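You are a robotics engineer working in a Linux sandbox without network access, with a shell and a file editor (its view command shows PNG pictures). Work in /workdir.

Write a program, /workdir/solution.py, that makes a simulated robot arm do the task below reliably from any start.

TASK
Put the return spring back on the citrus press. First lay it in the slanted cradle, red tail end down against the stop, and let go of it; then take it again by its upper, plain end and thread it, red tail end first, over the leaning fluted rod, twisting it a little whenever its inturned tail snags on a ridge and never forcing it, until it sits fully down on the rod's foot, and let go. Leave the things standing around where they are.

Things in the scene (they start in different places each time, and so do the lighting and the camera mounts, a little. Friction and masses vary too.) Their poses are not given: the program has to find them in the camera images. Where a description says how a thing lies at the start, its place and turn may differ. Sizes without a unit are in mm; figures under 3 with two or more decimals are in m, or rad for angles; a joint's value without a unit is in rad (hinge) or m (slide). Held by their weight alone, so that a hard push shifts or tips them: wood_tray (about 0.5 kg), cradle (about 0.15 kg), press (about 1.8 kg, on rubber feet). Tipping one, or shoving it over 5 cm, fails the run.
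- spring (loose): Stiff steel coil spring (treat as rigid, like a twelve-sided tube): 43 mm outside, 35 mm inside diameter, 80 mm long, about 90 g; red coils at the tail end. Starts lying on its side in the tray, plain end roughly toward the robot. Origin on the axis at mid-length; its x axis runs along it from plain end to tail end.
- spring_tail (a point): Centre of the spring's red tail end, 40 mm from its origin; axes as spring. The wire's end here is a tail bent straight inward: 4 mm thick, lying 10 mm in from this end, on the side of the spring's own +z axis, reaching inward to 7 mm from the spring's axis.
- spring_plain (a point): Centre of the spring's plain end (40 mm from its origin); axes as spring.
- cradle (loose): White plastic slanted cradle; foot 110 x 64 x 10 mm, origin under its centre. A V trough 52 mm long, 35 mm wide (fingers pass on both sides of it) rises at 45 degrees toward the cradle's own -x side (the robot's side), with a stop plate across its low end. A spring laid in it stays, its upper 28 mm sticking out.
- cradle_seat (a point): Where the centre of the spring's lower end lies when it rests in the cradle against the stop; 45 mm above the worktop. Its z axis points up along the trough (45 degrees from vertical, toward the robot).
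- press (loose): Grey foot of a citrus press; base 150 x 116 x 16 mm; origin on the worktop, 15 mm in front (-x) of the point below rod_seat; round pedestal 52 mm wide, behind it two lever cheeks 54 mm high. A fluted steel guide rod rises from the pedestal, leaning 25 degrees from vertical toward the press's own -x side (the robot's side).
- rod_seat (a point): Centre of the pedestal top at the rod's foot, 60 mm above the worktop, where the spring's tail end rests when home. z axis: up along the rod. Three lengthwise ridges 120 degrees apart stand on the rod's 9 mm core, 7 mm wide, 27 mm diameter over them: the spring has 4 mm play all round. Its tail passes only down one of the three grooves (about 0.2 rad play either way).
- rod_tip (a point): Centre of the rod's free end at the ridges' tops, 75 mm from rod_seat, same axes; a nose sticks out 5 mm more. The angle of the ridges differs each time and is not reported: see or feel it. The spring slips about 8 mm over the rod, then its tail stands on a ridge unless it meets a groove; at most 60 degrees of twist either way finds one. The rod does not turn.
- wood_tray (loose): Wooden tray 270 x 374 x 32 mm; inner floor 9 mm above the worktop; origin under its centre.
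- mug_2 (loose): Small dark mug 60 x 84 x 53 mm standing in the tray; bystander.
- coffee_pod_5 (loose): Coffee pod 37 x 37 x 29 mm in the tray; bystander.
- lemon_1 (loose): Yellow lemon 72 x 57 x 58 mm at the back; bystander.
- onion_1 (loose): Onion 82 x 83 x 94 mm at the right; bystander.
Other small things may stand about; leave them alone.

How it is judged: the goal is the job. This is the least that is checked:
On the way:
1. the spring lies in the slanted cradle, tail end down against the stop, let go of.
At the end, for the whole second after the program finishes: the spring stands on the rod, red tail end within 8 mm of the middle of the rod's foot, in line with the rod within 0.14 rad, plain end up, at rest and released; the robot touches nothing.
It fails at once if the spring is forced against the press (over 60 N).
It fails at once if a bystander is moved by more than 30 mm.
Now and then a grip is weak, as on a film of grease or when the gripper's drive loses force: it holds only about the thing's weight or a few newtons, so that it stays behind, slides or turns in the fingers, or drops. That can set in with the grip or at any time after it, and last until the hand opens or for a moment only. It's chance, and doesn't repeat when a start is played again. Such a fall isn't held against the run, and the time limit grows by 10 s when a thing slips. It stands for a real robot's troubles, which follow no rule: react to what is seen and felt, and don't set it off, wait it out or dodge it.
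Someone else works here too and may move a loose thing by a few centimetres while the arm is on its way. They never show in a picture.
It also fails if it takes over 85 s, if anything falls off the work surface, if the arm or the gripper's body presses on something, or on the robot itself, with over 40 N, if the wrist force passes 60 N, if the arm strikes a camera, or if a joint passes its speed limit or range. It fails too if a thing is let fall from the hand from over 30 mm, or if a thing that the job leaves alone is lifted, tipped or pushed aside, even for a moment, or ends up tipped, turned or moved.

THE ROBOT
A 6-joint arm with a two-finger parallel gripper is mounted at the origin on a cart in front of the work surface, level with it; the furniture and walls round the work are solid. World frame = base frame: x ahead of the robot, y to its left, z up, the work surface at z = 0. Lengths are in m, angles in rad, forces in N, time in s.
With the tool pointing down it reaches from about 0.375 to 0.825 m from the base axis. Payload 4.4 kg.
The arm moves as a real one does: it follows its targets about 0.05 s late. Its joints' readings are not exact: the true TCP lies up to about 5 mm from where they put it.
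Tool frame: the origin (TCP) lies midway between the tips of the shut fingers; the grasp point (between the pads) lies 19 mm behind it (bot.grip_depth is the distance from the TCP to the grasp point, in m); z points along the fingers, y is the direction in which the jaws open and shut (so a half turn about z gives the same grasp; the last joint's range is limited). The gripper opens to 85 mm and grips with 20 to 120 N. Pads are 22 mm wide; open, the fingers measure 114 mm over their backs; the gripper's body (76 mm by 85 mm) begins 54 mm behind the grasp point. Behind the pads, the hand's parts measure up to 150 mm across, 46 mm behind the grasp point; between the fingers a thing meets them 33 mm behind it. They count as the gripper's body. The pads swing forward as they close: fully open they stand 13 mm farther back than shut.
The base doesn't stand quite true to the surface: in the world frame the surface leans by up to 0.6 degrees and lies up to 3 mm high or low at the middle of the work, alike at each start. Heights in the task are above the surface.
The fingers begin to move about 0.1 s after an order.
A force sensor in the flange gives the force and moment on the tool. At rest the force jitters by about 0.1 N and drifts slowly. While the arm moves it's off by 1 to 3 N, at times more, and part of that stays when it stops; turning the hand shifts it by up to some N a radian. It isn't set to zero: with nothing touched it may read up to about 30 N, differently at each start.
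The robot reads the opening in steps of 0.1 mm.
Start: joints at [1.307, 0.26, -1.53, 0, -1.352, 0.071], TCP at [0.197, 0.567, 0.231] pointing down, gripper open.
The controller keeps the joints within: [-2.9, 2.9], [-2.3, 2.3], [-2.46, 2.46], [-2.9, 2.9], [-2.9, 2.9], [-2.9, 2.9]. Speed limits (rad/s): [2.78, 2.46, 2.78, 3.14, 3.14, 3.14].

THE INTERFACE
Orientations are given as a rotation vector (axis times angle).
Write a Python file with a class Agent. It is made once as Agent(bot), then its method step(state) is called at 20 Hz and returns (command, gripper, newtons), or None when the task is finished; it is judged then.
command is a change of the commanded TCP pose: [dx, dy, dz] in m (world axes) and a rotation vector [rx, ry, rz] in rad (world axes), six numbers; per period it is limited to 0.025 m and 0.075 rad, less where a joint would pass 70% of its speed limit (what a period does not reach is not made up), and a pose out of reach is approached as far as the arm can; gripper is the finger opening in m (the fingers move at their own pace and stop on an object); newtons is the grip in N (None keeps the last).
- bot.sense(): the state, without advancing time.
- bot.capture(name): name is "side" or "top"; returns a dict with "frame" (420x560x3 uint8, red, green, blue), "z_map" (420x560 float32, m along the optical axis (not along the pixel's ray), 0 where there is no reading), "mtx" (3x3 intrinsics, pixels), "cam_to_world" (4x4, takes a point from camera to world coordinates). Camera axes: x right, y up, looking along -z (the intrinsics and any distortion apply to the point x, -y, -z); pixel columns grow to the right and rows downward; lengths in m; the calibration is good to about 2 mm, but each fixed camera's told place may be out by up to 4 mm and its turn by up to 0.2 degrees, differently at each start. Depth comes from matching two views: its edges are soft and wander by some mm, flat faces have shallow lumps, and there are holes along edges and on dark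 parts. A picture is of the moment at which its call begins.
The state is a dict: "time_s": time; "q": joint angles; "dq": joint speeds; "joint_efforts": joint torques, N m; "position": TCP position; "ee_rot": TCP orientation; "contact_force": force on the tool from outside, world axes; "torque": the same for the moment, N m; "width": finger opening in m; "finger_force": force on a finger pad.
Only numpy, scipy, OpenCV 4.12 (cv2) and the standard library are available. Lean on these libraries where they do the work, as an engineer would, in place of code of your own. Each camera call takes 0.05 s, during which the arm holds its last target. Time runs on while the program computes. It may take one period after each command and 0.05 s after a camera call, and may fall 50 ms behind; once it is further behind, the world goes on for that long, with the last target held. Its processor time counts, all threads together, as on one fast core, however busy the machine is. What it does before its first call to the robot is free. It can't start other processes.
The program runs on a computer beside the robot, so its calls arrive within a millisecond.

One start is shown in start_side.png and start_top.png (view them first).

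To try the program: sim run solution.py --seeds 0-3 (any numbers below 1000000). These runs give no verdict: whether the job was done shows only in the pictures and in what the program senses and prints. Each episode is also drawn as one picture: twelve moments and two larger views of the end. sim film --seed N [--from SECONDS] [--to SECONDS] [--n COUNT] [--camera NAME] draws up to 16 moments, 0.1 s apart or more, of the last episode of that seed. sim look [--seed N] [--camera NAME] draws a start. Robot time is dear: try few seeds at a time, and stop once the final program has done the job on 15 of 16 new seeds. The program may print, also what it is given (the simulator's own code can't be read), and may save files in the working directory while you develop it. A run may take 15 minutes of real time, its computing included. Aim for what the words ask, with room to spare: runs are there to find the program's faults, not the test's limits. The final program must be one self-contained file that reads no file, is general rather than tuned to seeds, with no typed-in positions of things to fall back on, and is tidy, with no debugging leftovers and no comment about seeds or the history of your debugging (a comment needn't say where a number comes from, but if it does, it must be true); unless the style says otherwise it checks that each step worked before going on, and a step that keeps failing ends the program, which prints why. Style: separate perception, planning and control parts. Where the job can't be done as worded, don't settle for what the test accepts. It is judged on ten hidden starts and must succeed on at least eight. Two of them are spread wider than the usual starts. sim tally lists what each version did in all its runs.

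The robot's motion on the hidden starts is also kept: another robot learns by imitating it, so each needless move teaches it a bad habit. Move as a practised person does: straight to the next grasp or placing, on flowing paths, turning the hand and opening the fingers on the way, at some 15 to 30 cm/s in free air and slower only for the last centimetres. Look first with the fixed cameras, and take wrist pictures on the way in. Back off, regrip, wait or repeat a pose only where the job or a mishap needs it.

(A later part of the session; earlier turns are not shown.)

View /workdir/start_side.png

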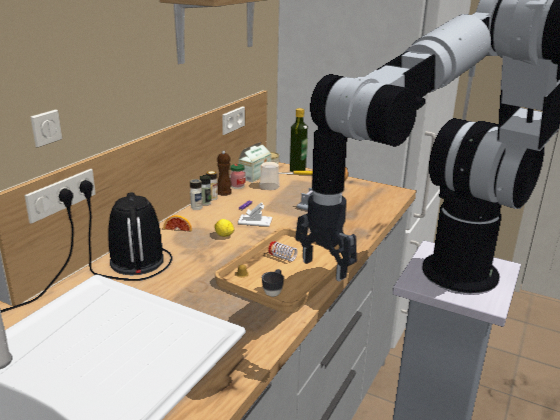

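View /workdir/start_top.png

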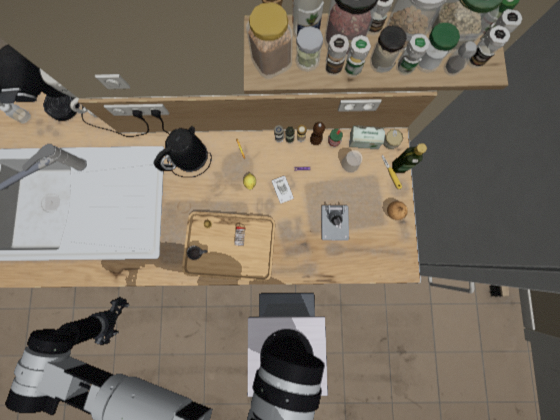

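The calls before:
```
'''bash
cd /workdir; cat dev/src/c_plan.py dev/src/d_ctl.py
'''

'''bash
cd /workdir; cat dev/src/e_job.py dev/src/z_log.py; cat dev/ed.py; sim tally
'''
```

```text
# ======================================================================================
# Planning
# ======================================================================================
# A hand pose is [x, y, z, yaw, pitch, roll]: the TCP, and the turn from pointing straight down.

DOWN = np.diag([1.0, -1.0, -1.0])
JOINT_AXES = np.array([[0, 0, 1], [0, 1, 0], [0, -1, 0], [0, 0, 1], [0, -1, 0], [0, 0, 1.0]])
LINKS = np.array([[0, 0, 0.3451], [0, 0, 0.3758], [0, 0.021, 0.5142],
                  [0, -0.0638, 0], [0, 0, 0.3652], [0, 0, 0]])
JOINT_RANGE = np.array([2.9, 2.3, 2.46, 2.9, 2.9, 2.9])

TRAVEL_SPEED = 0.165              # mean speeds; the peaks are nearly twice as high
TURN_SPEED = 0.65
RELEASE_OPENING = 0.066
TWIST_START = 0.8                 # threading starts this far to one side
TWIST_END = 1.25                  # and may twist this far to the other


def rot_of(pose):
    return Rotation.from_euler("ZYX", pose[3:]).as_matrix() @ DOWN


def pose_of(position, rot, yaw_near=None):
    """Of the equivalent yaws, the one nearest `yaw_near`, or else mid-range for the last joint."""
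    angles = Rotation.from_matrix(rot @ DOWN).as_euler("ZYX")
    near = np.arctan2(position[1], position[0]) if yaw_near is None else yaw_near
    angles[0] = near + (angles[0] - near + np.pi) % (2 * np.pi) - np.pi
    return np.r_[position, angles]


def raised(pose, offset):
    return pose + np.r_[offset, 0, 0, 0]


def forward(q):
    """TCP position, orientation and Jacobian."""
    rot, position, axes, pivots = np.eye(3), np.zeros(3), [], []
    for axis, link, step in zip(JOINT_AXES, LINKS, Rotation.from_rotvec(JOINT_AXES * q[:, None]).as_matrix()):
        axes.append(rot @ axis)
        pivots.append(position)
        rot = rot @ step
        position = position + rot @ link
    jacobian = np.hstack([np.cross(axes, position - pivots), axes]).T
    return position, rot * [-1, -1, 1], jacobian


def solve_joints(pose, q, rounds):
    """Joint angles near q for a hand pose, and the Jacobian there (None if it is not reached)."""
    rot = rot_of(pose)
    for _ in range(rounds):
        position, now, jacobian = forward(q)
        error = np.r_[pose[:3] - position, rotation_between(now, rot)]
        step = jacobian.T @ np.linalg.solve(jacobian @ jacobian.T + 1e-5 * np.eye(6), error)
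        q = q + step / max(1, np.abs(step).max() / 0.5)
        if np.abs(error).max() < 1e-3:
            return q, jacobian
    return q, None


def reachable(pose, dexterity=0.05):
    """Whether the arm gets there clear of its joint limits and of the wrist singularity."""
    bearing = np.arctan2(pose[1], pose[0])
    q, jacobian = solve_joints(pose, np.array([bearing, 0.2, -1.9, 0, -1.0, bearing - pose[3]]), 12)
    if jacobian is None or np.any(np.abs(q) > JOINT_RANGE - 0.06):
        return False
    return np.linalg.svd(jacobian * [[1], [1], [1], [0.3], [0.3], [0.3]], compute_uv=False)[-1] > dexterity


def duration(delta):
    way, angle = np.linalg.norm(delta[:3]), np.linalg.norm(delta[3:])
    return max(way / TRAVEL_SPEED, angle / TURN_SPEED, 3.2 * np.sqrt(way), 1.4 * np.sqrt(angle), 0.2)


class Path:
    """A sum of minimum-jerk strokes. Strokes that overlap in time round the corner between them."""

    def __init__(self, start):
        self.start, self.goal = start.copy(), start.copy()
        self.strokes = []
        self.end = self.now = 0.0

    def add(self, goal, begin=None, seconds=None, overlap=0.0):
        delta = goal - self.goal
        seconds = duration(delta) if seconds is None else seconds
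        begin = max(self.end - overlap * seconds, self.now) if begin is None else begin
        self.strokes.append((delta, begin, seconds))
        self.goal, self.end = goal.copy(), max(self.end, begin + seconds)
        return self

    def steer(self, goal):
        """Change the goal while under way."""
        self.add(goal, self.now, max(duration(goal - self.goal), 0.7 * (self.end - self.now)))

    def at(self, t):
        pose = self.start
        for delta, begin, seconds in self.strokes:
            s = np.clip((t - begin) / seconds, 0, 1)
            pose = pose + np.multiply.outer(s ** 3 * (10 - 15 * s + 6 * s * s), delta)
        return pose


@dataclass
class Grasp:
    """Jaws across the spring, `inset` from its tail end and `above` its axis.

    `slant` is the angle between the fingers and the spring's axis. With `skew` the hand is
    turned a little off square, and the closing jaws turn the spring.
    """
    inset: float
    above: float
    slant: float
    opening: float
    skew: float = 0.0


class Planner:
    """Chooses grasps and paths that the arm can reach and that clear what stands around."""

    def __init__(self, scene, eye):
        self.scene, self.eye = scene, eye

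    def grasp_pose(self, spring, grasp):
        frame = spring.frame()
        rot = turn(UP, grasp.skew) @ frame @ turn([0, 1, 0], grasp.slant - np.pi / 2) @ DOWN
        centre = spring.point(grasp.inset) + grasp.above * frame[:, 2]
        return pose_of(centre - rot @ self.eye.pads - self.eye.offset, rot)

    def holding_pose(self, spring, twist=0.0):
        """The hand pose that puts the held spring at `spring`, twisted about its axis."""
        local = self.eye.in_hand()
        side = np.array([0.0, -1.0, 0.0])
        own = np.column_stack([local.axis, side, np.cross(local.axis, side)])
        rot = turn(spring.axis, twist) @ spring.frame() @ own.T
        return pose_of(spring.tail - rot @ local.tail - self.eye.offset, rot)

    def hand_points(self, opening):
        """Corners of the fingers, knuckles and body in the tool frame."""
        tip, pads = -0.013 * (opening / 0.085) ** 2, self.eye.pads[2]
        corners = [(0.011, opening / 2, tip), (0.011, opening / 2 + 0.0145, tip),
                   (0.014, opening / 2 + 0.022, pads - 0.02), (0.02, opening / 4 + 0.054, pads - 0.04),
                   (0.038, 0.043, pads - 0.054), (0.038, 0.0, pads - 0.054), (0.04, 0.0, pads - 0.10)]
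        return np.array([(i * x, j * y, z) for x, y, z in corners for i in (-1, 0, 1) for j in (-1, 1)])

    def obstacles(self, margin, without=None):
        """Map of heights to stay above, widened by `margin`; `without` is a spring to leave out."""
        worktop = self.scene.worktop
        relief = np.where(worktop.relief > 0.018, worktop.relief, np.float32(0))
        if without is not None:
            ends = [tuple(int(k) for k in worktop.cells(without.point(s))[::-1]) for s in (0.01, 0.07)]
            cv2.line(relief, *ends, 0, round(0.06 / worktop.CELL))
        rod = self.scene.press.seated()
        for along in np.linspace(0, ROD_LENGTH + 0.005, 9):
            point = rod.point(along)
            i, j = worktop.cells(point)
            patch = relief[i - 2:i + 3, j - 2:j + 3]
            np.maximum(patch, point[2] + 0.006 - worktop.z(point), out=patch)
        size = 2 * round(margin / worktop.CELL) + 1
        return cv2.dilate(relief, cv2.getStructuringElement(cv2.MORPH_ELLIPSE, (size, size)))

    def clearance(self, pose, points, relief):
        return self.clearances(pose[None], points, relief)[0]

    def clearances(self, poses, points, relief):
        """For each pose, the least height of the tool-frame points above the map."""
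        rots = Rotation.from_euler("ZYX", poses[:, 3:]).as_matrix() @ DOWN
        world = poses[:, None, :3] + self.eye.offset + points @ rots.transpose(0, 2, 1)
        worktop = self.scene.worktop
        return (world[..., 2] - worktop.z(world) - relief[worktop.cells(world)]).min(1)

    def first_grasp(self, spring):
        """Across the middle, leaning so that the hand is not far from upright at the cradle."""
        if spring.axis[2] < -0.9:
            shapes = [(0.062, 0.0, slant, 0.0) for slant in (25, 35, 45)]
        else:
            shapes = [(inset, above, slant, skew) for skew in (0.0, 0.4, -0.4)
                      for inset, above in ((0.042, 0.007), (0.054, 0.009), (0.032, 0.009))
                      for slant in (65, 70, 75, 82, 90, 100, 110, 55)]
        seated, usable = self.scene.cradle.seated(), {}
        for margin, opening in ((0.012, 0.075), (0.006, 0.066), (0.0, 0.056)):
            relief, points = self.obstacles(margin, spring), self.hand_points(opening)
            for inset, above, slant, skew in shapes:
                grasp = Grasp(inset, above, np.radians(slant), opening, skew)
                pose = self.grasp_pose(spring, grasp)
                if usable.get((slant, skew)) is False or self.clearance(pose, points, relief) < 0.003:
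                    continue
                laying = self.grasp_pose(seated, Grasp(inset, above, grasp.slant, opening))
                usable[slant, skew] = bool(reachable(pose, 0.06) and reachable(laying))
                if usable[slant, skew]:
                    return grasp
        raise Failure("there is no room to grasp the spring where it lies")

    def end_grasp(self, spring):
        """On the plain end, as nearly along the axis as the wrist allows."""
        relief, points = self.obstacles(0.006, spring), self.hand_points(RELEASE_OPENING)
        for room in (0.005, -np.inf):
            for slant in np.radians([12, 15, 18, 22, 26, 30, 35, 40, 45]):
                grasp = Grasp(SPRING_LENGTH - 0.015, 0.0, slant, RELEASE_OPENING)
                pose = self.grasp_pose(spring, grasp)
                if self.clearance(pose, points, relief) > room and reachable(pose, 0.042):
                    return grasp
        raise Failure("the spring's plain end is out of reach")

    def laying(self):
        """The spring's pose for letting go in the cradle: steeper than the trough if the wrist needs it."""
        seated = self.scene.cradle.seated()
        frame = seated.frame()
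        for tip in np.radians([0, 7, 14, 21, 28, 35]):
            spring = Spring(seated.tail - SPRING_RADIUS * np.sin(tip) * seated.axis, turn(frame[:, 1], tip) @ seated.axis)
            if reachable(self.holding_pose(spring), 0.04):
                return spring
        raise Failure("the cradle is out of reach with the spring held this way")

    def over_rod(self, height, twist):
        home = self.scene.press.seated()
        return self.holding_pose(home.shifted(-(ROD_LENGTH + height) * home.axis), twist)

    def first_twist(self):
        """Start with the hand leaning away from the side camera; None if the arm cannot thread."""
        for start in sorted((-TWIST_START, TWIST_START), key=lambda t: -rot_of(self.over_rod(0, t))[1, 2]):
            poses = [self.over_rod(height, twist) for height in (0.02, -ROD_LENGTH)
                     for twist in (start, -np.sign(start) * TWIST_END)]
            if all(reachable(pose, 0.04) for pose in poses):
                return start
        return None

    def regrasp(self, start, goal):
        """Swing the open hand to the plain end, in a small arc so that the palm clears it."""
        seconds = duration(goal - start)
        arc = -0.012 * unit(rot_of(start)[:, 2] + rot_of(goal)[:, 2])
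        path = Path(start).add(np.r_[goal[:3] + arc, start[3:]], 0, max(0.6 * seconds, 0.6))
        return path.add(raised(goal, arc), 0, seconds).add(goal, 0.5 * seconds, max(0.55 * seconds, 0.5))

    def route(self, start, goal, opening, carrying=False, lift=0.0):
        """Up, across and down in one sweep, no higher than the things on the way require."""
        points = self.hand_points(opening)
        if carrying:
            local = self.eye.in_hand()
            rim = SPRING_RADIUS * np.vstack([np.eye(3), -np.eye(3)])
            rim -= np.outer(rim @ local.axis, local.axis)
            points = np.vstack([points] + [local.point(s) + rim for s in (0, 0.04, 0.08)])
        relief = self.obstacles(0.016)
        rise, drop = lift, 0.0
        for _ in range(16):
            path = Path(start)
            if rise:
                path.add(raised(start, rise * UP))
            path.add(raised(goal, drop * UP), begin=0.3 * path.end)
            if drop:
                path.add(goal, seconds=1.25 * duration(goal - path.goal), overlap=0.85)
            poses = path.at(np.linspace(0, path.end, 40))
            gone, to_go = (np.linalg.norm(poses[:, :2] - end[:2], axis=1) for end in (start, goal))
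            room = np.where(np.minimum(gone, to_go) > 0.02, self.clearances(poses, points, relief), np.inf)
            tight = room.argmin()
            if room[tight] > 0.010:
                break
            share, more = gone[tight] / (gone[tight] + to_go[tight]), max(0.012 - room[tight], 0.008)
            rise += more * (share < 0.75)
            drop += more * (share > 0.25)
        return path


# ======================================================================================
# Control
# ======================================================================================

GRIP_FORCE = 22.0                 # light, so that the spring slips before it is forced
EASED_FORCE = 8.0
PAD_STIFFNESS = 45e3              # squeeze per metre of opening


class Touch:
    """Outside forces, with the sensor's bias and the hand's weight learnt in free air."""
    SENSOR = np.array([0, 0, -0.18])      # its place in the tool frame

    def __init__(self):
        self.normal = np.eye(15) * 1e-3
        self.moment = np.zeros(15)
        self.model = np.zeros(15)
        self.recent = []
        self.zero = np.zeros(6)

    @staticmethod
    def terms(rot):
        """Force and moment: a part fixed in the tool, a part fixed in the world, the weight's moment."""
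        terms = np.zeros((6, 15))
        terms[:3, :3] = terms[3:, 6:9] = rot
        terms[:3, 3:6] = terms[3:, 9:12] = np.eye(3)
        terms[3:, 12:] = np.cross(rot.T, -UP).T
        return terms

    def read(self, state, rot):
        self.place = state["position"] + rot @ self.SENSOR
        self.recent = self.recent[-5:] + [(self.terms(rot), np.r_[state["contact_force"], state["torque"]])]

    def learn(self):
        """Count the last reading as one with nothing touched."""
        terms, reading = self.recent[-1]
        self.normal += terms.T @ terms
        self.moment += terms.T @ reading

    def tare(self):
        self.model = np.linalg.solve(self.normal, self.moment)
        self.zero = np.mean([reading - terms @ self.model for terms, reading in self.recent], axis=0)

    def jolt(self):
        """How much the force has changed in the last few periods."""
        return np.linalg.norm(self.recent[-1][1][:3] - self.recent[-4:][0][1][:3])

    def wrench(self):
        terms, reading = self.recent[-1]
        return reading - terms @ self.model - self.zero

    def force(self, point):
        """Force acting near `point`. Square to the lever, the moment gives it more finely."""
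        wrench, lever = self.wrench(), point - self.place
        return (np.cross(wrench[3:], lever) + (wrench[:3] @ lever) * lever) / (lever @ lever)

    def moment_about(self, point):
        wrench = self.wrench()
        return wrench[3:] - np.cross(point - self.place, wrench[:3])


class Arm:
    """Moves the arm accurately in spite of its joints' friction and inertia.

    A joint stands still until its target leads by its slack, which would cost millimetres at
    each reversal. So the command is worked out joint by joint and given that lead at once.
    The lead is handed over to the robot's own integrator, which works only while the arm
    moves slowly and presses on nothing.
    """
    SLACK = 0.85e-3 * np.array([4.4, 4.2, 5.7, 4.3, 4.8, 4.0])
    REVERSAL = 0.0013             # joint travel over which the slack is taken up
    INERTIA = np.array([0.003, 0.006, 0.004, 0.0, 0.0, 0.0])    # lead per unit of acceleration
    INTEGRATOR = 4.0              # 1/s
    FEEDBACK = 0.12
    JOINT_STEP = 0.075

    def __init__(self, state):
        self.touch = Touch()
        self.time = state["time_s"]
        self.read(state)
        self.sent = self.wanted = self.q
        self.advance, self.planned, self.lead = np.zeros((3, 6))
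        self.side = np.zeros(6)   # against which side of its slack each joint is driven
        self.steps, self.pressing = None, False
        self.target = pose_of(self.position, self.rot)
        self.opening, self.gripping = 0.085, False

    def read(self, state):
        self.elapsed, self.time = state["time_s"] - self.time, state["time_s"]
        self.q, self.dq = state["q"], state["dq"]
        self.width, self.squeeze = state["width"], state["finger_force"]
        self.position, self.rot = state["position"], Rotation.from_rotvec(state["ee_rot"]).as_matrix()
        self.touch.read(state, self.rot)

    def velocity(self, point):
        motion = forward(self.q)[2] @ self.dq
        return motion[:3] + np.cross(motion[3:], point - self.position)

    def drive(self, point, planned, correction):
        """In place of a target for this period: shift `point` and turn the hand about it.

        Both motions are [shift, turn]; only the planned one is smooth enough to be boosted.
        """
        motions = np.array([planned, correction])
        motions[:, :3] -= np.cross(motions[:, 3:], point - self.position)
        self.steps = np.linalg.solve(forward(self.q)[2], motions.T).T
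        self.pressing = np.linalg.norm(self.touch.wrench()[:3]) > 5.0

    def stop(self):
        """Stay where the arm is now."""
        self.wanted, self.pressing = self.q, False
        self.advance, self.planned = np.zeros((2, 6))
        self.target = pose_of(self.position, self.rot, self.target[3])

    def command(self):
        integrating = np.abs(self.dq).max() < 0.3 and not self.pressing
        if integrating:
            self.lead = self.lead * (1 - self.INTEGRATOR * min(self.elapsed, 0.15))
        lag = 0.8 if self.elapsed < 1.5 * PERIOD else 0.1
        error = self.wanted - lag * self.advance - self.q
        excess = error - np.clip(error, -0.002, 0.002)
        if self.steps is None:
            planned = solve_joints(self.target, self.wanted, 3)[0] - self.wanted
            planned = advance = planned / max(1, np.abs(planned).max() / self.JOINT_STEP)
            effort = advance + self.FEEDBACK * excess
            if not integrating:
                self.lead = self.lead + self.FEEDBACK * error
        else:
            planned, advance = self.steps[0], self.steps.sum(0)
            effort, self.steps = advance, None
            # Ground lost while a joint stuck is written off, or it would be made up in a rush.
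            self.wanted, self.lead = self.wanted - excess, self.lead + excess
        boost = np.clip(self.INERTIA * (planned - self.planned) / PERIOD ** 2, -0.015, 0.015)
        side = np.clip(self.side + effort / self.REVERSAL, -1, 1)
        self.lead = np.clip(self.lead + self.SLACK * (side - self.side), -0.03, 0.03)
        self.side, self.planned, self.advance, self.wanted = side, planned, advance, self.wanted + advance

        step = np.clip(self.wanted + self.lead + boost, 0.01 - JOINT_RANGE, JOINT_RANGE - 0.01) - self.sent
        position, rot, jacobian = forward(self.sent)
        motion = jacobian @ step
        self.sent = self.sent + step / max(1, np.linalg.norm(motion[:3]) / 0.023, np.linalg.norm(motion[3:]) / 0.07,
                                           np.abs(step).max() / 0.083)
        new_position, new_rot, _ = forward(self.sent)
        return np.r_[new_position - position, rotation_between(rot, new_rot)], self.opening, GRIP_FORCE

    def holding(self):
        return self.gripping and 0.038 < self.width < 0.048

    def follow(self, path, until=0.0):
        """Run along a path in free air, to `until` seconds before its end."""
        carrying = self.holding()
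        while path.now < path.end - until - 1e-6:
            path.now += PERIOD
            self.target = path.at(path.now)
            yield
            if carrying and not self.holding():
                raise Mishap("the spring has slipped out of the fingers")
            if path.now > 0.45:
                if self.touch.jolt() > 10:
                    raise Mishap("the hand has met something")
                self.touch.learn()

    def open_jaws(self, opening):
        """Returns once the fingers are well clear of the spring."""
        self.opening, self.gripping = opening, False
        for _ in range(30):
            yield
            if self.width > opening - 0.012:
                return
        raise Failure("the jaws do not open")

    def ease_grip(self):
        """Hold just firmly enough to set the spring down, so that a touchdown cannot be hard."""
        if self.opening == 0 and self.squeeze > EASED_FORCE:
            self.opening = self.width + (self.squeeze - EASED_FORCE) / PAD_STIFFNESS

    def shut_jaws(self):
        self.opening, self.gripping = 0.0, True
        widths = [self.width]
        while len(widths) < 30 and self.width > 0.03:
            yield
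            widths.append(self.width)
            if len(widths) > 4 and abs(widths[-1] - widths[-2]) < 0.0003 and self.width < widths[0] - 0.002:
                break
        if not self.holding():
            raise Mishap("the jaws did not close on the spring")


def braking(distance, slowest, fastest):
    """Speed from which a gentle deceleration reaches `slowest` within `distance`."""
    return min(np.sqrt(slowest ** 2 + 2 * 0.06 * max(distance, 0)), fastest)


class Guide:
    """Leads the held spring along a line by feel, giving way sideways to what it touches."""
    CONTACT = 2.5                 # N along the line

    def __init__(self, arm, eye, goal, way):
        """`goal` is the spring's pose at the line's end and `way` the direction of travel."""
        self.arm, self.eye, self.goal, self.way = arm, eye, goal, way
        self.aside = np.zeros(3)
        self.speed, self.rate = 0.02, 0.0
        arm.touch.tare()
        self.feel()

    def feel(self):
        if not self.arm.holding():
            raise Mishap("the spring has slipped out of the fingers")
        self.held = self.eye.held(self.arm.position, self.arm.rot)
        self.point = self.held.tail - self.eye.offset
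        self.to_go = (self.goal.tail - self.held.tail) @ self.way
        force = self.arm.touch.force(self.point)
        self.push, self.sideways = -force @ self.way, across(force, self.way)
        if np.linalg.norm(force) > 35:
            raise Mishap("the spring is being forced")

    @property
    def touching(self):
        return self.push > self.CONTACT

    def move(self, speed, rate=0.0, press=4.0):
        """One period at `speed`, or pressing with `press` newtons, while twisting at `rate`."""
        self.speed = min(speed, self.speed + 0.007)
        self.rate += np.clip(rate - self.rate, -0.08, 0.08)
        advance = self.speed * PERIOD
        if self.push > 0.4 * press:
            advance = np.clip(1.3e-5 * (press - self.push), -0.001, max(advance, 0))
        excess = np.linalg.norm(self.sideways) - 1.0 - 0.3 * max(self.push, 0)
        give = unit(self.sideways) * min(1.2e-4 * excess, 6e-4) if excess > 0 else np.zeros(3)
        ahead = self.held.tail + 0.07 * self.arm.velocity(self.point)
        drift = across(ahead - self.goal.tail, self.way) - self.aside
        self.shift(give)
        planned = np.r_[self.speed * self.way, self.rate * self.goal.axis] * PERIOD
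        correction = np.r_[advance * self.way - planned[:3] + 0.7 * give - 0.13 * drift,
                           0.2 * np.cross(self.held.axis, self.goal.axis)]
        self.arm.drive(self.point, planned, correction)
        yield
        self.feel()

    def stay(self):
        """Keep to where the spring is after its estimate has changed."""
        before = self.held.tail
        self.feel()
        self.shift(across(self.held.tail - before, self.way))

    def shift(self, offset):
        self.aside = self.aside + offset
        self.aside /= max(1, np.linalg.norm(self.aside) / 0.012)
```

```text
# ======================================================================================
# The job
# ======================================================================================

class Job:
    """The steps are generators that return the next step; each `yield` is one control period."""
    TRIES = 4

    def __init__(self, bot, arm):
        self.bot, self.arm = bot, arm
        self.spring = None        # where it was last seen, while not in the hand
        self.laid = False         # it has lain against the cradle's stop, let go of

    def say(self, text):
        print(f"{self.arm.time:5.1f} s: {text}")

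    def run(self):
        self.survey()
        step, mishaps = self.pick_up, {}
        while step:
            try:
                step = yield from step()
            except Mishap as mishap:
                self.say(mishap)
                mishaps[step] = mishaps.get(step, 0) + 1
                if mishaps[step] >= self.TRIES:
                    raise Failure(f"{step.__name__} went wrong {self.TRIES} times, last: {mishap}")
                self.arm.stop()
                step = self.recover
        self.say("the spring sits on the rod's foot")

    # ---- looking

    def look(self, name):
        """A picture, which remembers where the hand was at that moment."""
        state = self.bot.sense()
        view = View(name, self.bot.capture(name))
        view.hand = state["position"], Rotation.from_rotvec(state["ee_rot"]).as_matrix()
        return view

    def survey(self):
        top, side = self.look("top"), self.look("side")
        self.scene = Scene(top)
        self.eye = HandEye(self.scene.worktop, self.bot.grip_depth)
        self.plan = Planner(self.scene, self.eye)
        found = self.scene.find_lying(top)
        if not found:
            raise Failure("the spring is not to be seen")
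        self.spring = found[0]
        self.scene.line_up_on_spring(side, self.spring)

    def watch(self, view, loose=False):
        slip = self.eye.watch(self.scene.model, view, *view.hand, loose)
        if slip and slip > 0.003:
            self.say(f"the spring has slipped {1000 * slip:.0f} mm in the fingers")
        return slip or 0.0

    def track_both(self, views, last):
        """Update both fixtures and the map, leaving the side view lined up on `last`."""
        scene = self.scene
        for fixture in sorted((scene.cradle, scene.press), key=lambda f: f is last):
            if scene.track(fixture, views):
                self.say(f"the {fixture.name} has been moved")
                scene.worktop.survey(views[0])

    # ---- the steps

    def pick_up(self):
        arm, plan, scene = self.arm, self.plan, self.scene
        for height in (0.07, 0.05, 0.05, 0.05):
            grasp = plan.first_grasp(self.spring)
            pose = plan.grasp_pose(self.spring, grasp)
            arm.opening = grasp.opening
            path = plan.route(arm.target, raised(pose, height * UP), grasp.opening)
            path.add(pose, seconds=1.2, overlap=0.5)
            yield from arm.follow(path, until=0.7)
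            before, self.spring = self.spring, self.spring_again()
            if np.linalg.norm(self.spring.middle - before.middle) < 0.010 and self.spring.axis @ before.axis > 0.97:
                break
            self.say("the spring has been moved")
        else:
            raise Mishap("the spring does not stay where it is")
        path.steer(plan.grasp_pose(self.spring, grasp))
        yield from arm.follow(path, until=0.05)
        yield from arm.shut_jaws()
        self.eye.take(self.spring, arm.position, arm.rot, 0.002)
        top, side = self.look("top"), self.look("side")
        self.watch(top)
        self.track_both([top, side], scene.cradle)
        return self.lay_in_cradle

    def spring_again(self):
        """Where the loose spring is now, just before the fingers go down round it."""
        if self.spring.axis[2] < -0.9:
            return self.spring
        scene, views = self.scene, []
        for name in ("side", "top") if scene.shifts else ("top",):
            views.append(scene.line_up(self.look(name), "spring"))
            found = scene.settle(views[-1:], self.spring, 3)
            if found and np.linalg.norm(found[0].ring - self.spring.ring) < 0.006:
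                return self.spring
        found = scene.find_lying(views[0]) or scene.find_lying(views[-1])
        if not found:
            raise Mishap("the spring is not where it was")
        scene.worktop.survey(views[-1])
        return (scene.settle(views, found[0], 3) or found)[0]

    def lay_in_cradle(self):
        arm, plan, scene = self.arm, self.plan, self.scene

        def over(height):
            return plan.holding_pose(plan.laying().shifted(height * UP))

        for lift in (0.04, 0.0, 0.0, 0.0):
            path = plan.route(arm.target, over(0.04), arm.width, carrying=True, lift=lift)
            yield from arm.follow(path, until=0.3)
            side = self.look("side")
            if scene.track(scene.cradle, [side]):
                self.say("the cradle has been moved")
            self.watch(side)
            if np.linalg.norm((over(0.04) - path.goal) * [1, 1, 1, 0.05, 0.05, 0.05]) < 0.012:
                break
        else:
            raise Mishap("the spring cannot be brought over the cradle")
        path.add(over(0.008), begin=path.now, seconds=0.85)
        yield from arm.follow(path, until=0.2)

        guide = Guide(arm, self.eye, plan.laying(), -UP)
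        arm.ease_grip()
        for _ in range(80):
            if guide.touching or guide.to_go < 0.0007:
                break
            yield from guide.move(braking(guide.to_go - 0.004, 0.007, 0.025))
        if guide.to_go > 0.008:
            raise Mishap("the spring does not go down into the cradle")
        arm.stop()
        yield from arm.open_jaws(RELEASE_OPENING)

        self.spring, self.laid = scene.cradle.seated(), False
        self.check_cradle(self.look("side"))
        return self.take_by_plain_end

    def check_cradle(self, view):
        """Whether the spring shows in the cradle; notes if it lies against the stop."""
        seated = self.scene.cradle.seated()
        gap = self.scene.gap(self.scene.cradle, [self.scene.line_up(view, "cradle")], 0.03)
        if gap is not None:
            self.laid = gap < 0.004
            self.spring = seated if self.laid else seated.shifted(-gap * seated.axis)
        return gap is not None

    def take_by_plain_end(self):
        arm, plan, scene = self.arm, self.plan, self.scene
        grasp = plan.end_grasp(self.spring)
        pose = plan.grasp_pose(self.spring, grasp)
        arm.opening = grasp.opening
        if np.linalg.norm(pose[:3] - arm.target[:3]) < 0.05:
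            path = plan.regrasp(arm.target, pose)
        else:
            path = plan.route(arm.target, raised(pose, -0.05 * rot_of(pose)[:, 2]), grasp.opening)
            path.add(pose, seconds=1.0, overlap=0.4)
        yield from arm.follow(path, until=0.05)
        if not (self.laid or self.check_cradle(self.look("side")) or self.check_cradle(self.look("top"))):
            raise Mishap("the spring is not in the cradle")
        self.say("the spring lies in the cradle" + ("" if self.laid else ", but not against the stop"))
        yield from arm.shut_jaws()
        self.eye.take(self.spring, arm.position, arm.rot, 0.001)
        top, side = self.look("top"), self.look("side")
        self.track_both([top, side], scene.cradle)
        self.watch(top)
        self.watch(side)
        return self.thread if self.laid else self.lay_in_cradle

    def thread(self):
        arm, plan, scene = self.arm, self.plan, self.scene
        twist = plan.first_twist()
        if twist is None:
            raise Failure("the rod is out of reach")
        for lift in (0.03, 0.0, 0.0, 0.0):
            path = plan.route(arm.target, plan.over_rod(0.028, twist), arm.width, carrying=True, lift=lift)
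            yield from arm.follow(path, until=0.3)
            top, side = self.look("top"), self.look("side")
            if scene.track(scene.press, [top, side]):
                self.say("the press has been moved")
            if self.watch(side) > 0.005:
                return self.lay_in_cradle
            self.watch(top)
            if np.linalg.norm((plan.over_rod(0.028, twist) - path.goal) * [1, 1, 1, 0.05, 0.05, 0.05]) < 0.012:
                break
        else:
            raise Mishap("the spring cannot be brought over the rod")
        path.add(plan.over_rod(0.008, twist), begin=path.now, seconds=0.75)
        yield from arm.follow(path, until=0.2)

        home = scene.press.seated()
        guide = Guide(arm, self.eye, home, home.axis)
        yield from self.find_groove(guide, twist)
        yield from self.slide_home(guide)
        arm.stop()
        return self.let_go

    def find_groove(self, guide, first_twist):
        """Ease the spring over the rod's tip, twisting while its tail stands on a ridge."""
        arm, axis = self.arm, guide.way
        untwisted, sense = rot_of(self.plan.over_rod(0, 0)), -np.sign(first_twist)
        snag, rim, sweeps = None, np.zeros(3), 0
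        deadline = arm.time + 16
        while arm.time < deadline and sweeps < 2:
            depth = ROD_LENGTH - guide.to_go
            if guide.touching:
                snag = depth
            if snag is not None and depth > snag + 0.001:
                snag = None
            if snag is None:
                if depth > 0.0125:
                    self.watch(self.scene.line_up(self.look("side"), "press"), loose=True)
                    guide.stay()
                    if ROD_LENGTH - guide.to_go > 0.0105:
                        return
                yield from guide.move(braking(-0.003 - depth, 0.008 if depth < 0.005 else 0.006, 0.025))
            elif snag < -0.004:
                raise Mishap("the spring has met something above the rod")
            elif snag < 0.004:
                # The end coil stands on the rod: the moment tells on which side.
                if guide.touching:
                    rim = 0.8 * rim + np.cross(guide.arm.touch.moment_about(guide.point), axis)
                    guide.shift(0.0003 * unit(rim))
                yield from guide.move(0.004, press=6.0)
            else:
                if sense * (rotation_between(untwisted, arm.rot) @ axis) > TWIST_END:
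                    sense, sweeps = -sense, sweeps + 1
                speed = 0.0 if abs(guide.rate) < 0.39 else 0.003 if depth < snag + 0.0002 else 0.007
                yield from guide.move(speed, 0.4 * sense)
        raise Mishap("the tail finds no groove")

    def slide_home(self, guide):
        deadline = self.arm.time + 6
        while not (guide.touching and guide.to_go < 0.005) and guide.to_go > -0.004:
            if self.arm.time > deadline:
                raise Mishap("the spring sticks on the rod")
            if guide.to_go < 0.012:
                self.arm.ease_grip()
            yield from guide.move(braking(guide.to_go - 0.003, 0.008, 0.06), press=10.0)

    def let_go(self):
        arm, scene = self.arm, self.scene
        yield from arm.open_jaws(RELEASE_OPENING)
        yield from arm.follow(Path(arm.target).add(raised(arm.target, -0.06 * scene.press.seated().axis)))
        views = [self.look("side"), self.look("top")]
        scene.track(scene.press, views)
        gap = scene.gap(scene.press, views, 0.07)
        if gap is None or gap > 0.005:
            raise Mishap("the spring is not down on the rod's foot")

    # ---- after a mishap

    def recover(self):
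        """Get clear, find out where the spring is and go on from there."""
        arm, scene = self.arm, self.scene
        if arm.holding():
            held, home = self.eye.held(arm.position, arm.rot), scene.press.seated()
            depth = ROD_LENGTH + (held.tail - home.tail) @ home.axis
            at_rod = depth > -0.02 and np.linalg.norm(across(held.tail - home.tail, home.axis)) < 0.025
            if at_rod and depth > 0.03:
                return self.let_go
            arm.opening = 0.0
            away = -(depth + 0.03) * home.axis if at_rod else 0.04 * UP
            yield from arm.follow(Path(arm.target).add(raised(arm.target, away)))
            return self.lay_in_cradle

        if arm.gripping:
            yield from arm.open_jaws(RELEASE_OPENING)
        path = Path(arm.target)
        yield from arm.follow(path.add(raised(arm.target, -np.clip(0.16 - arm.target[2], 0.02, 0.055) * arm.rot[:, 2])))
        bearing = np.arctan2(arm.target[1], arm.target[0])
        for swing in (None, -0.45, 0.45):
            if swing:
                spot = 0.5 * direction(np.clip(bearing + swing, -0.8, 1.0)) + 0.22 * UP
                yield from arm.follow(self.plan.route(arm.target, np.r_[spot, bearing, -0.3, 0], arm.opening))
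            step = yield from self.locate()
            if step:
                return None if step == self.let_go else step
        raise Failure("the spring is lost")

    def locate(self):
        """Find the spring at rest; returns the step that takes it from there."""
        scene, last = self.scene, None
        for _ in range(12):
            top, side = self.look("top"), self.look("side")
            self.track_both([top, side], scene.press)
            gap = scene.gap(scene.press, [side], 0.075)
            if gap is not None:
                self.spring = scene.press.seated().shifted(-gap * scene.press.seated().axis)
                step = self.let_go if gap < 0.005 else self.ease_down
            elif self.check_cradle(side) or self.check_cradle(top):
                step = self.take_by_plain_end
            else:
                found = [scene.find_lying(top) or scene.find_lying(side), scene.find_standing(top, side)]
                if not any(found):
                    if last is None:
                        return None
                    continue
                self.spring, step = max(filter(None, found), key=lambda f: f[1])[0], self.pick_up
                if self.spring.axis[2] > -0.9:
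                    self.spring = (scene.settle([top, side], self.spring, 5) or [self.spring])[0]
                scene.worktop.survey(top)
            if last is not None and np.linalg.norm(self.spring.tail - last.tail) < 0.003:
                return step
            last = self.spring
            yield
        return None

    def ease_down(self):
        """The spring hangs part-way down the rod: take it again and go on threading."""
        arm, plan = self.arm, self.plan
        grasp = plan.end_grasp(self.spring)
        pose = plan.grasp_pose(self.spring, grasp)
        path = plan.route(arm.target, raised(pose, -0.045 * rot_of(pose)[:, 2]), grasp.opening)
        yield from arm.follow(path.add(pose, seconds=1.0, overlap=0.4))
        yield from arm.shut_jaws()
        self.eye.take(self.spring, arm.position, arm.rot, 0.003)
        home = self.scene.press.seated()
        guide = Guide(arm, self.eye, home, home.axis)
        yield from self.find_groove(guide, TWIST_START)
        yield from self.slide_home(guide)
        arm.stop()
        return self.let_go


class Agent:
    def __init__(self, bot):
        self.arm = Arm(bot.sense())
        self.steps = Job(bot, self.arm).run()

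    def step(self, state):
        self.arm.read(state)
        try:
            next(self.steps)
        except StopIteration:
            return None
        except Failure as reason:
            print("Stopped:", reason)
            return None
        return self.arm.command()


import pickle, time as _t, traceback
np.set_printoptions(precision=3,suppress=True,linewidth=200)
_A=Agent
class _Bot:
    def __init__(s,b):
        s.b=b; s.grip_depth=b.grip_depth; s.tag='%06d'%(abs(b.sense()['contact_force'][0])*1e4); s.f=open(f'/workdir/data/r{s.tag}.pkl','wb'); print('LOG',s.tag)
    def sense(s): return s.b.sense()
    def put(s,x): pickle.dump(x,s.f); s.f.flush()
    def capture(s,n):
        st=s.b.sense(); c=s.b.capture(n); s.put(('cap',n,st,c)); return c
class Agent(_A):
    def __init__(s,bot):
        s.b=_Bot(bot); super().__init__(s.b)
    def step(s,st):
        try: r=super().step(st)
        except Exception: print(traceback.format_exc()); r=None
        s.b.put(('step',st,s.arm.target.copy(),s.arm.opening,forward(s.arm.sent)[:2],s.arm.touch.wrench(),getattr(s.arm,'dbg',None)))
        return r
_mv=Guide.move
def _move(s,*a,**k):
    fr=s.goal.frame() if s.way[2]>-.99 else np.eye(3)[:,[2,0,1]]*[-1,1,1];w=s.arm.touch.wrench();off=s.held.tail-s.goal.tail
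    if s.way[2]>-.99:
        s.arm.dbg=np.r_[(ROD_LENGTH-s.to_go)*1e3,s.arm.__dict__.get('tw',0),s.push,s.sideways@fr[:,1:],w[:3]@fr,s.arm.touch.moment_about(s.point)@fr,off@fr[:,1:]*1e3,s.aside@fr[:,1:]*1e3];s.arm.tw=s.arm.dbg[1]+s.rate*.05
    yield from _mv(s,*a,**k)
    s.arm.dbg=None
    if s.touching and not s.__dict__.get('was'): print('   %.1f touch to_go %.1f push %.1f aside'%(s.arm.time,s.to_go*1e3,s.push),(s.aside@fr[:,1:]*1e3).round(1))
    s.was=s.touching
Guide.move=_move
_w=HandEye.watch
def _watch(s,model,view,p,r,loose=False):
    g=model.sight(view,s.held(p,r),7);m=g and ((g.misfit(s.held(p,r))*.35).round(1),round(float(g.match),2))
    o=_w(s,model,view,p,r,loose);print('   watch',view.name,m,o,(s.state*1e3).round(1));return o
HandEye.watch=_watch
_g=Scene.gap
def _gap(s,f,v,m):
    o=_g(s,f,v,m);g=s.model.sight(v[0],f.seated(),6);print('   gap',f.name,o and round(o*1e3,1),g and (g.misfit(f.seated())*.35).round(1),(f.pose*1e3).round(1),{k:x.round(1).tolist() for k,x in s.shifts.items()});return o
Scene.gap=_gap
for _n in('first_grasp','end_grasp'):
    def _mk(f):
        def g(s,sp):
            o=f(s,sp);print('   grasp',sp.tail,sp.axis,o.inset,round(np.degrees(o.slant)),o.opening,o.skew);return o
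        return g
    setattr(Planner,_n,_mk(getattr(Planner,_n)))
class F:
    def __init__(s,n): s.n='/workdir/dev/src/'+n; s.s=open(s.n).read()
    def __call__(s,a,b):
        assert s.s.count(a)==1,(s.s.count(a),a); s.s=s.s.replace(a,b); open(s.n,'w').write(s.s)
    def between(s,a,b,new):
        i=s.s.index(a);j=s.s.index(b,i);s.s=s.s[:i]+new+s.s[j:]; open(s.n,'w').write(s.s)
version 1, dev/cap.py: 8 runs, on seeds 0-7; peak wrist force 0 N, highest fall 0 mm, largest shift of a thing to be left alone 0 mm
version 2, dev/kin.py: 1 runs, on seeds 0; peak wrist force 1 N, highest fall 0 mm, largest shift of a thing to be left alone 0 mm
version 3, dev/logged.py: 1 runs, on seeds 0; peak wrist force 60 N, highest fall 0 mm, largest shift of a thing to be left alone 0 mm
version 4, dev/idn.py: 1 runs, on seeds 1; peak wrist force 3 N, highest fall 0 mm, largest shift of a thing to be left alone 0 mm
version 5, dev/logged.py: 2 runs, on seeds 0-1; peak wrist force 39 N, highest fall 0 mm, largest shift of a thing to be left alone 0 mm
version 6, dev/logged.py: 4 runs, on seeds 0-3; peak wrist force 46 N, highest fall 1 mm, largest shift of a thing to be left alone 0 mm
version 7, dev/logged.py: 4 runs, on seeds 4-7; peak wrist force 15 N, highest fall 0 mm, largest shift of a thing to be left alone 0 mm
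The program as it stands hasn't run.
```

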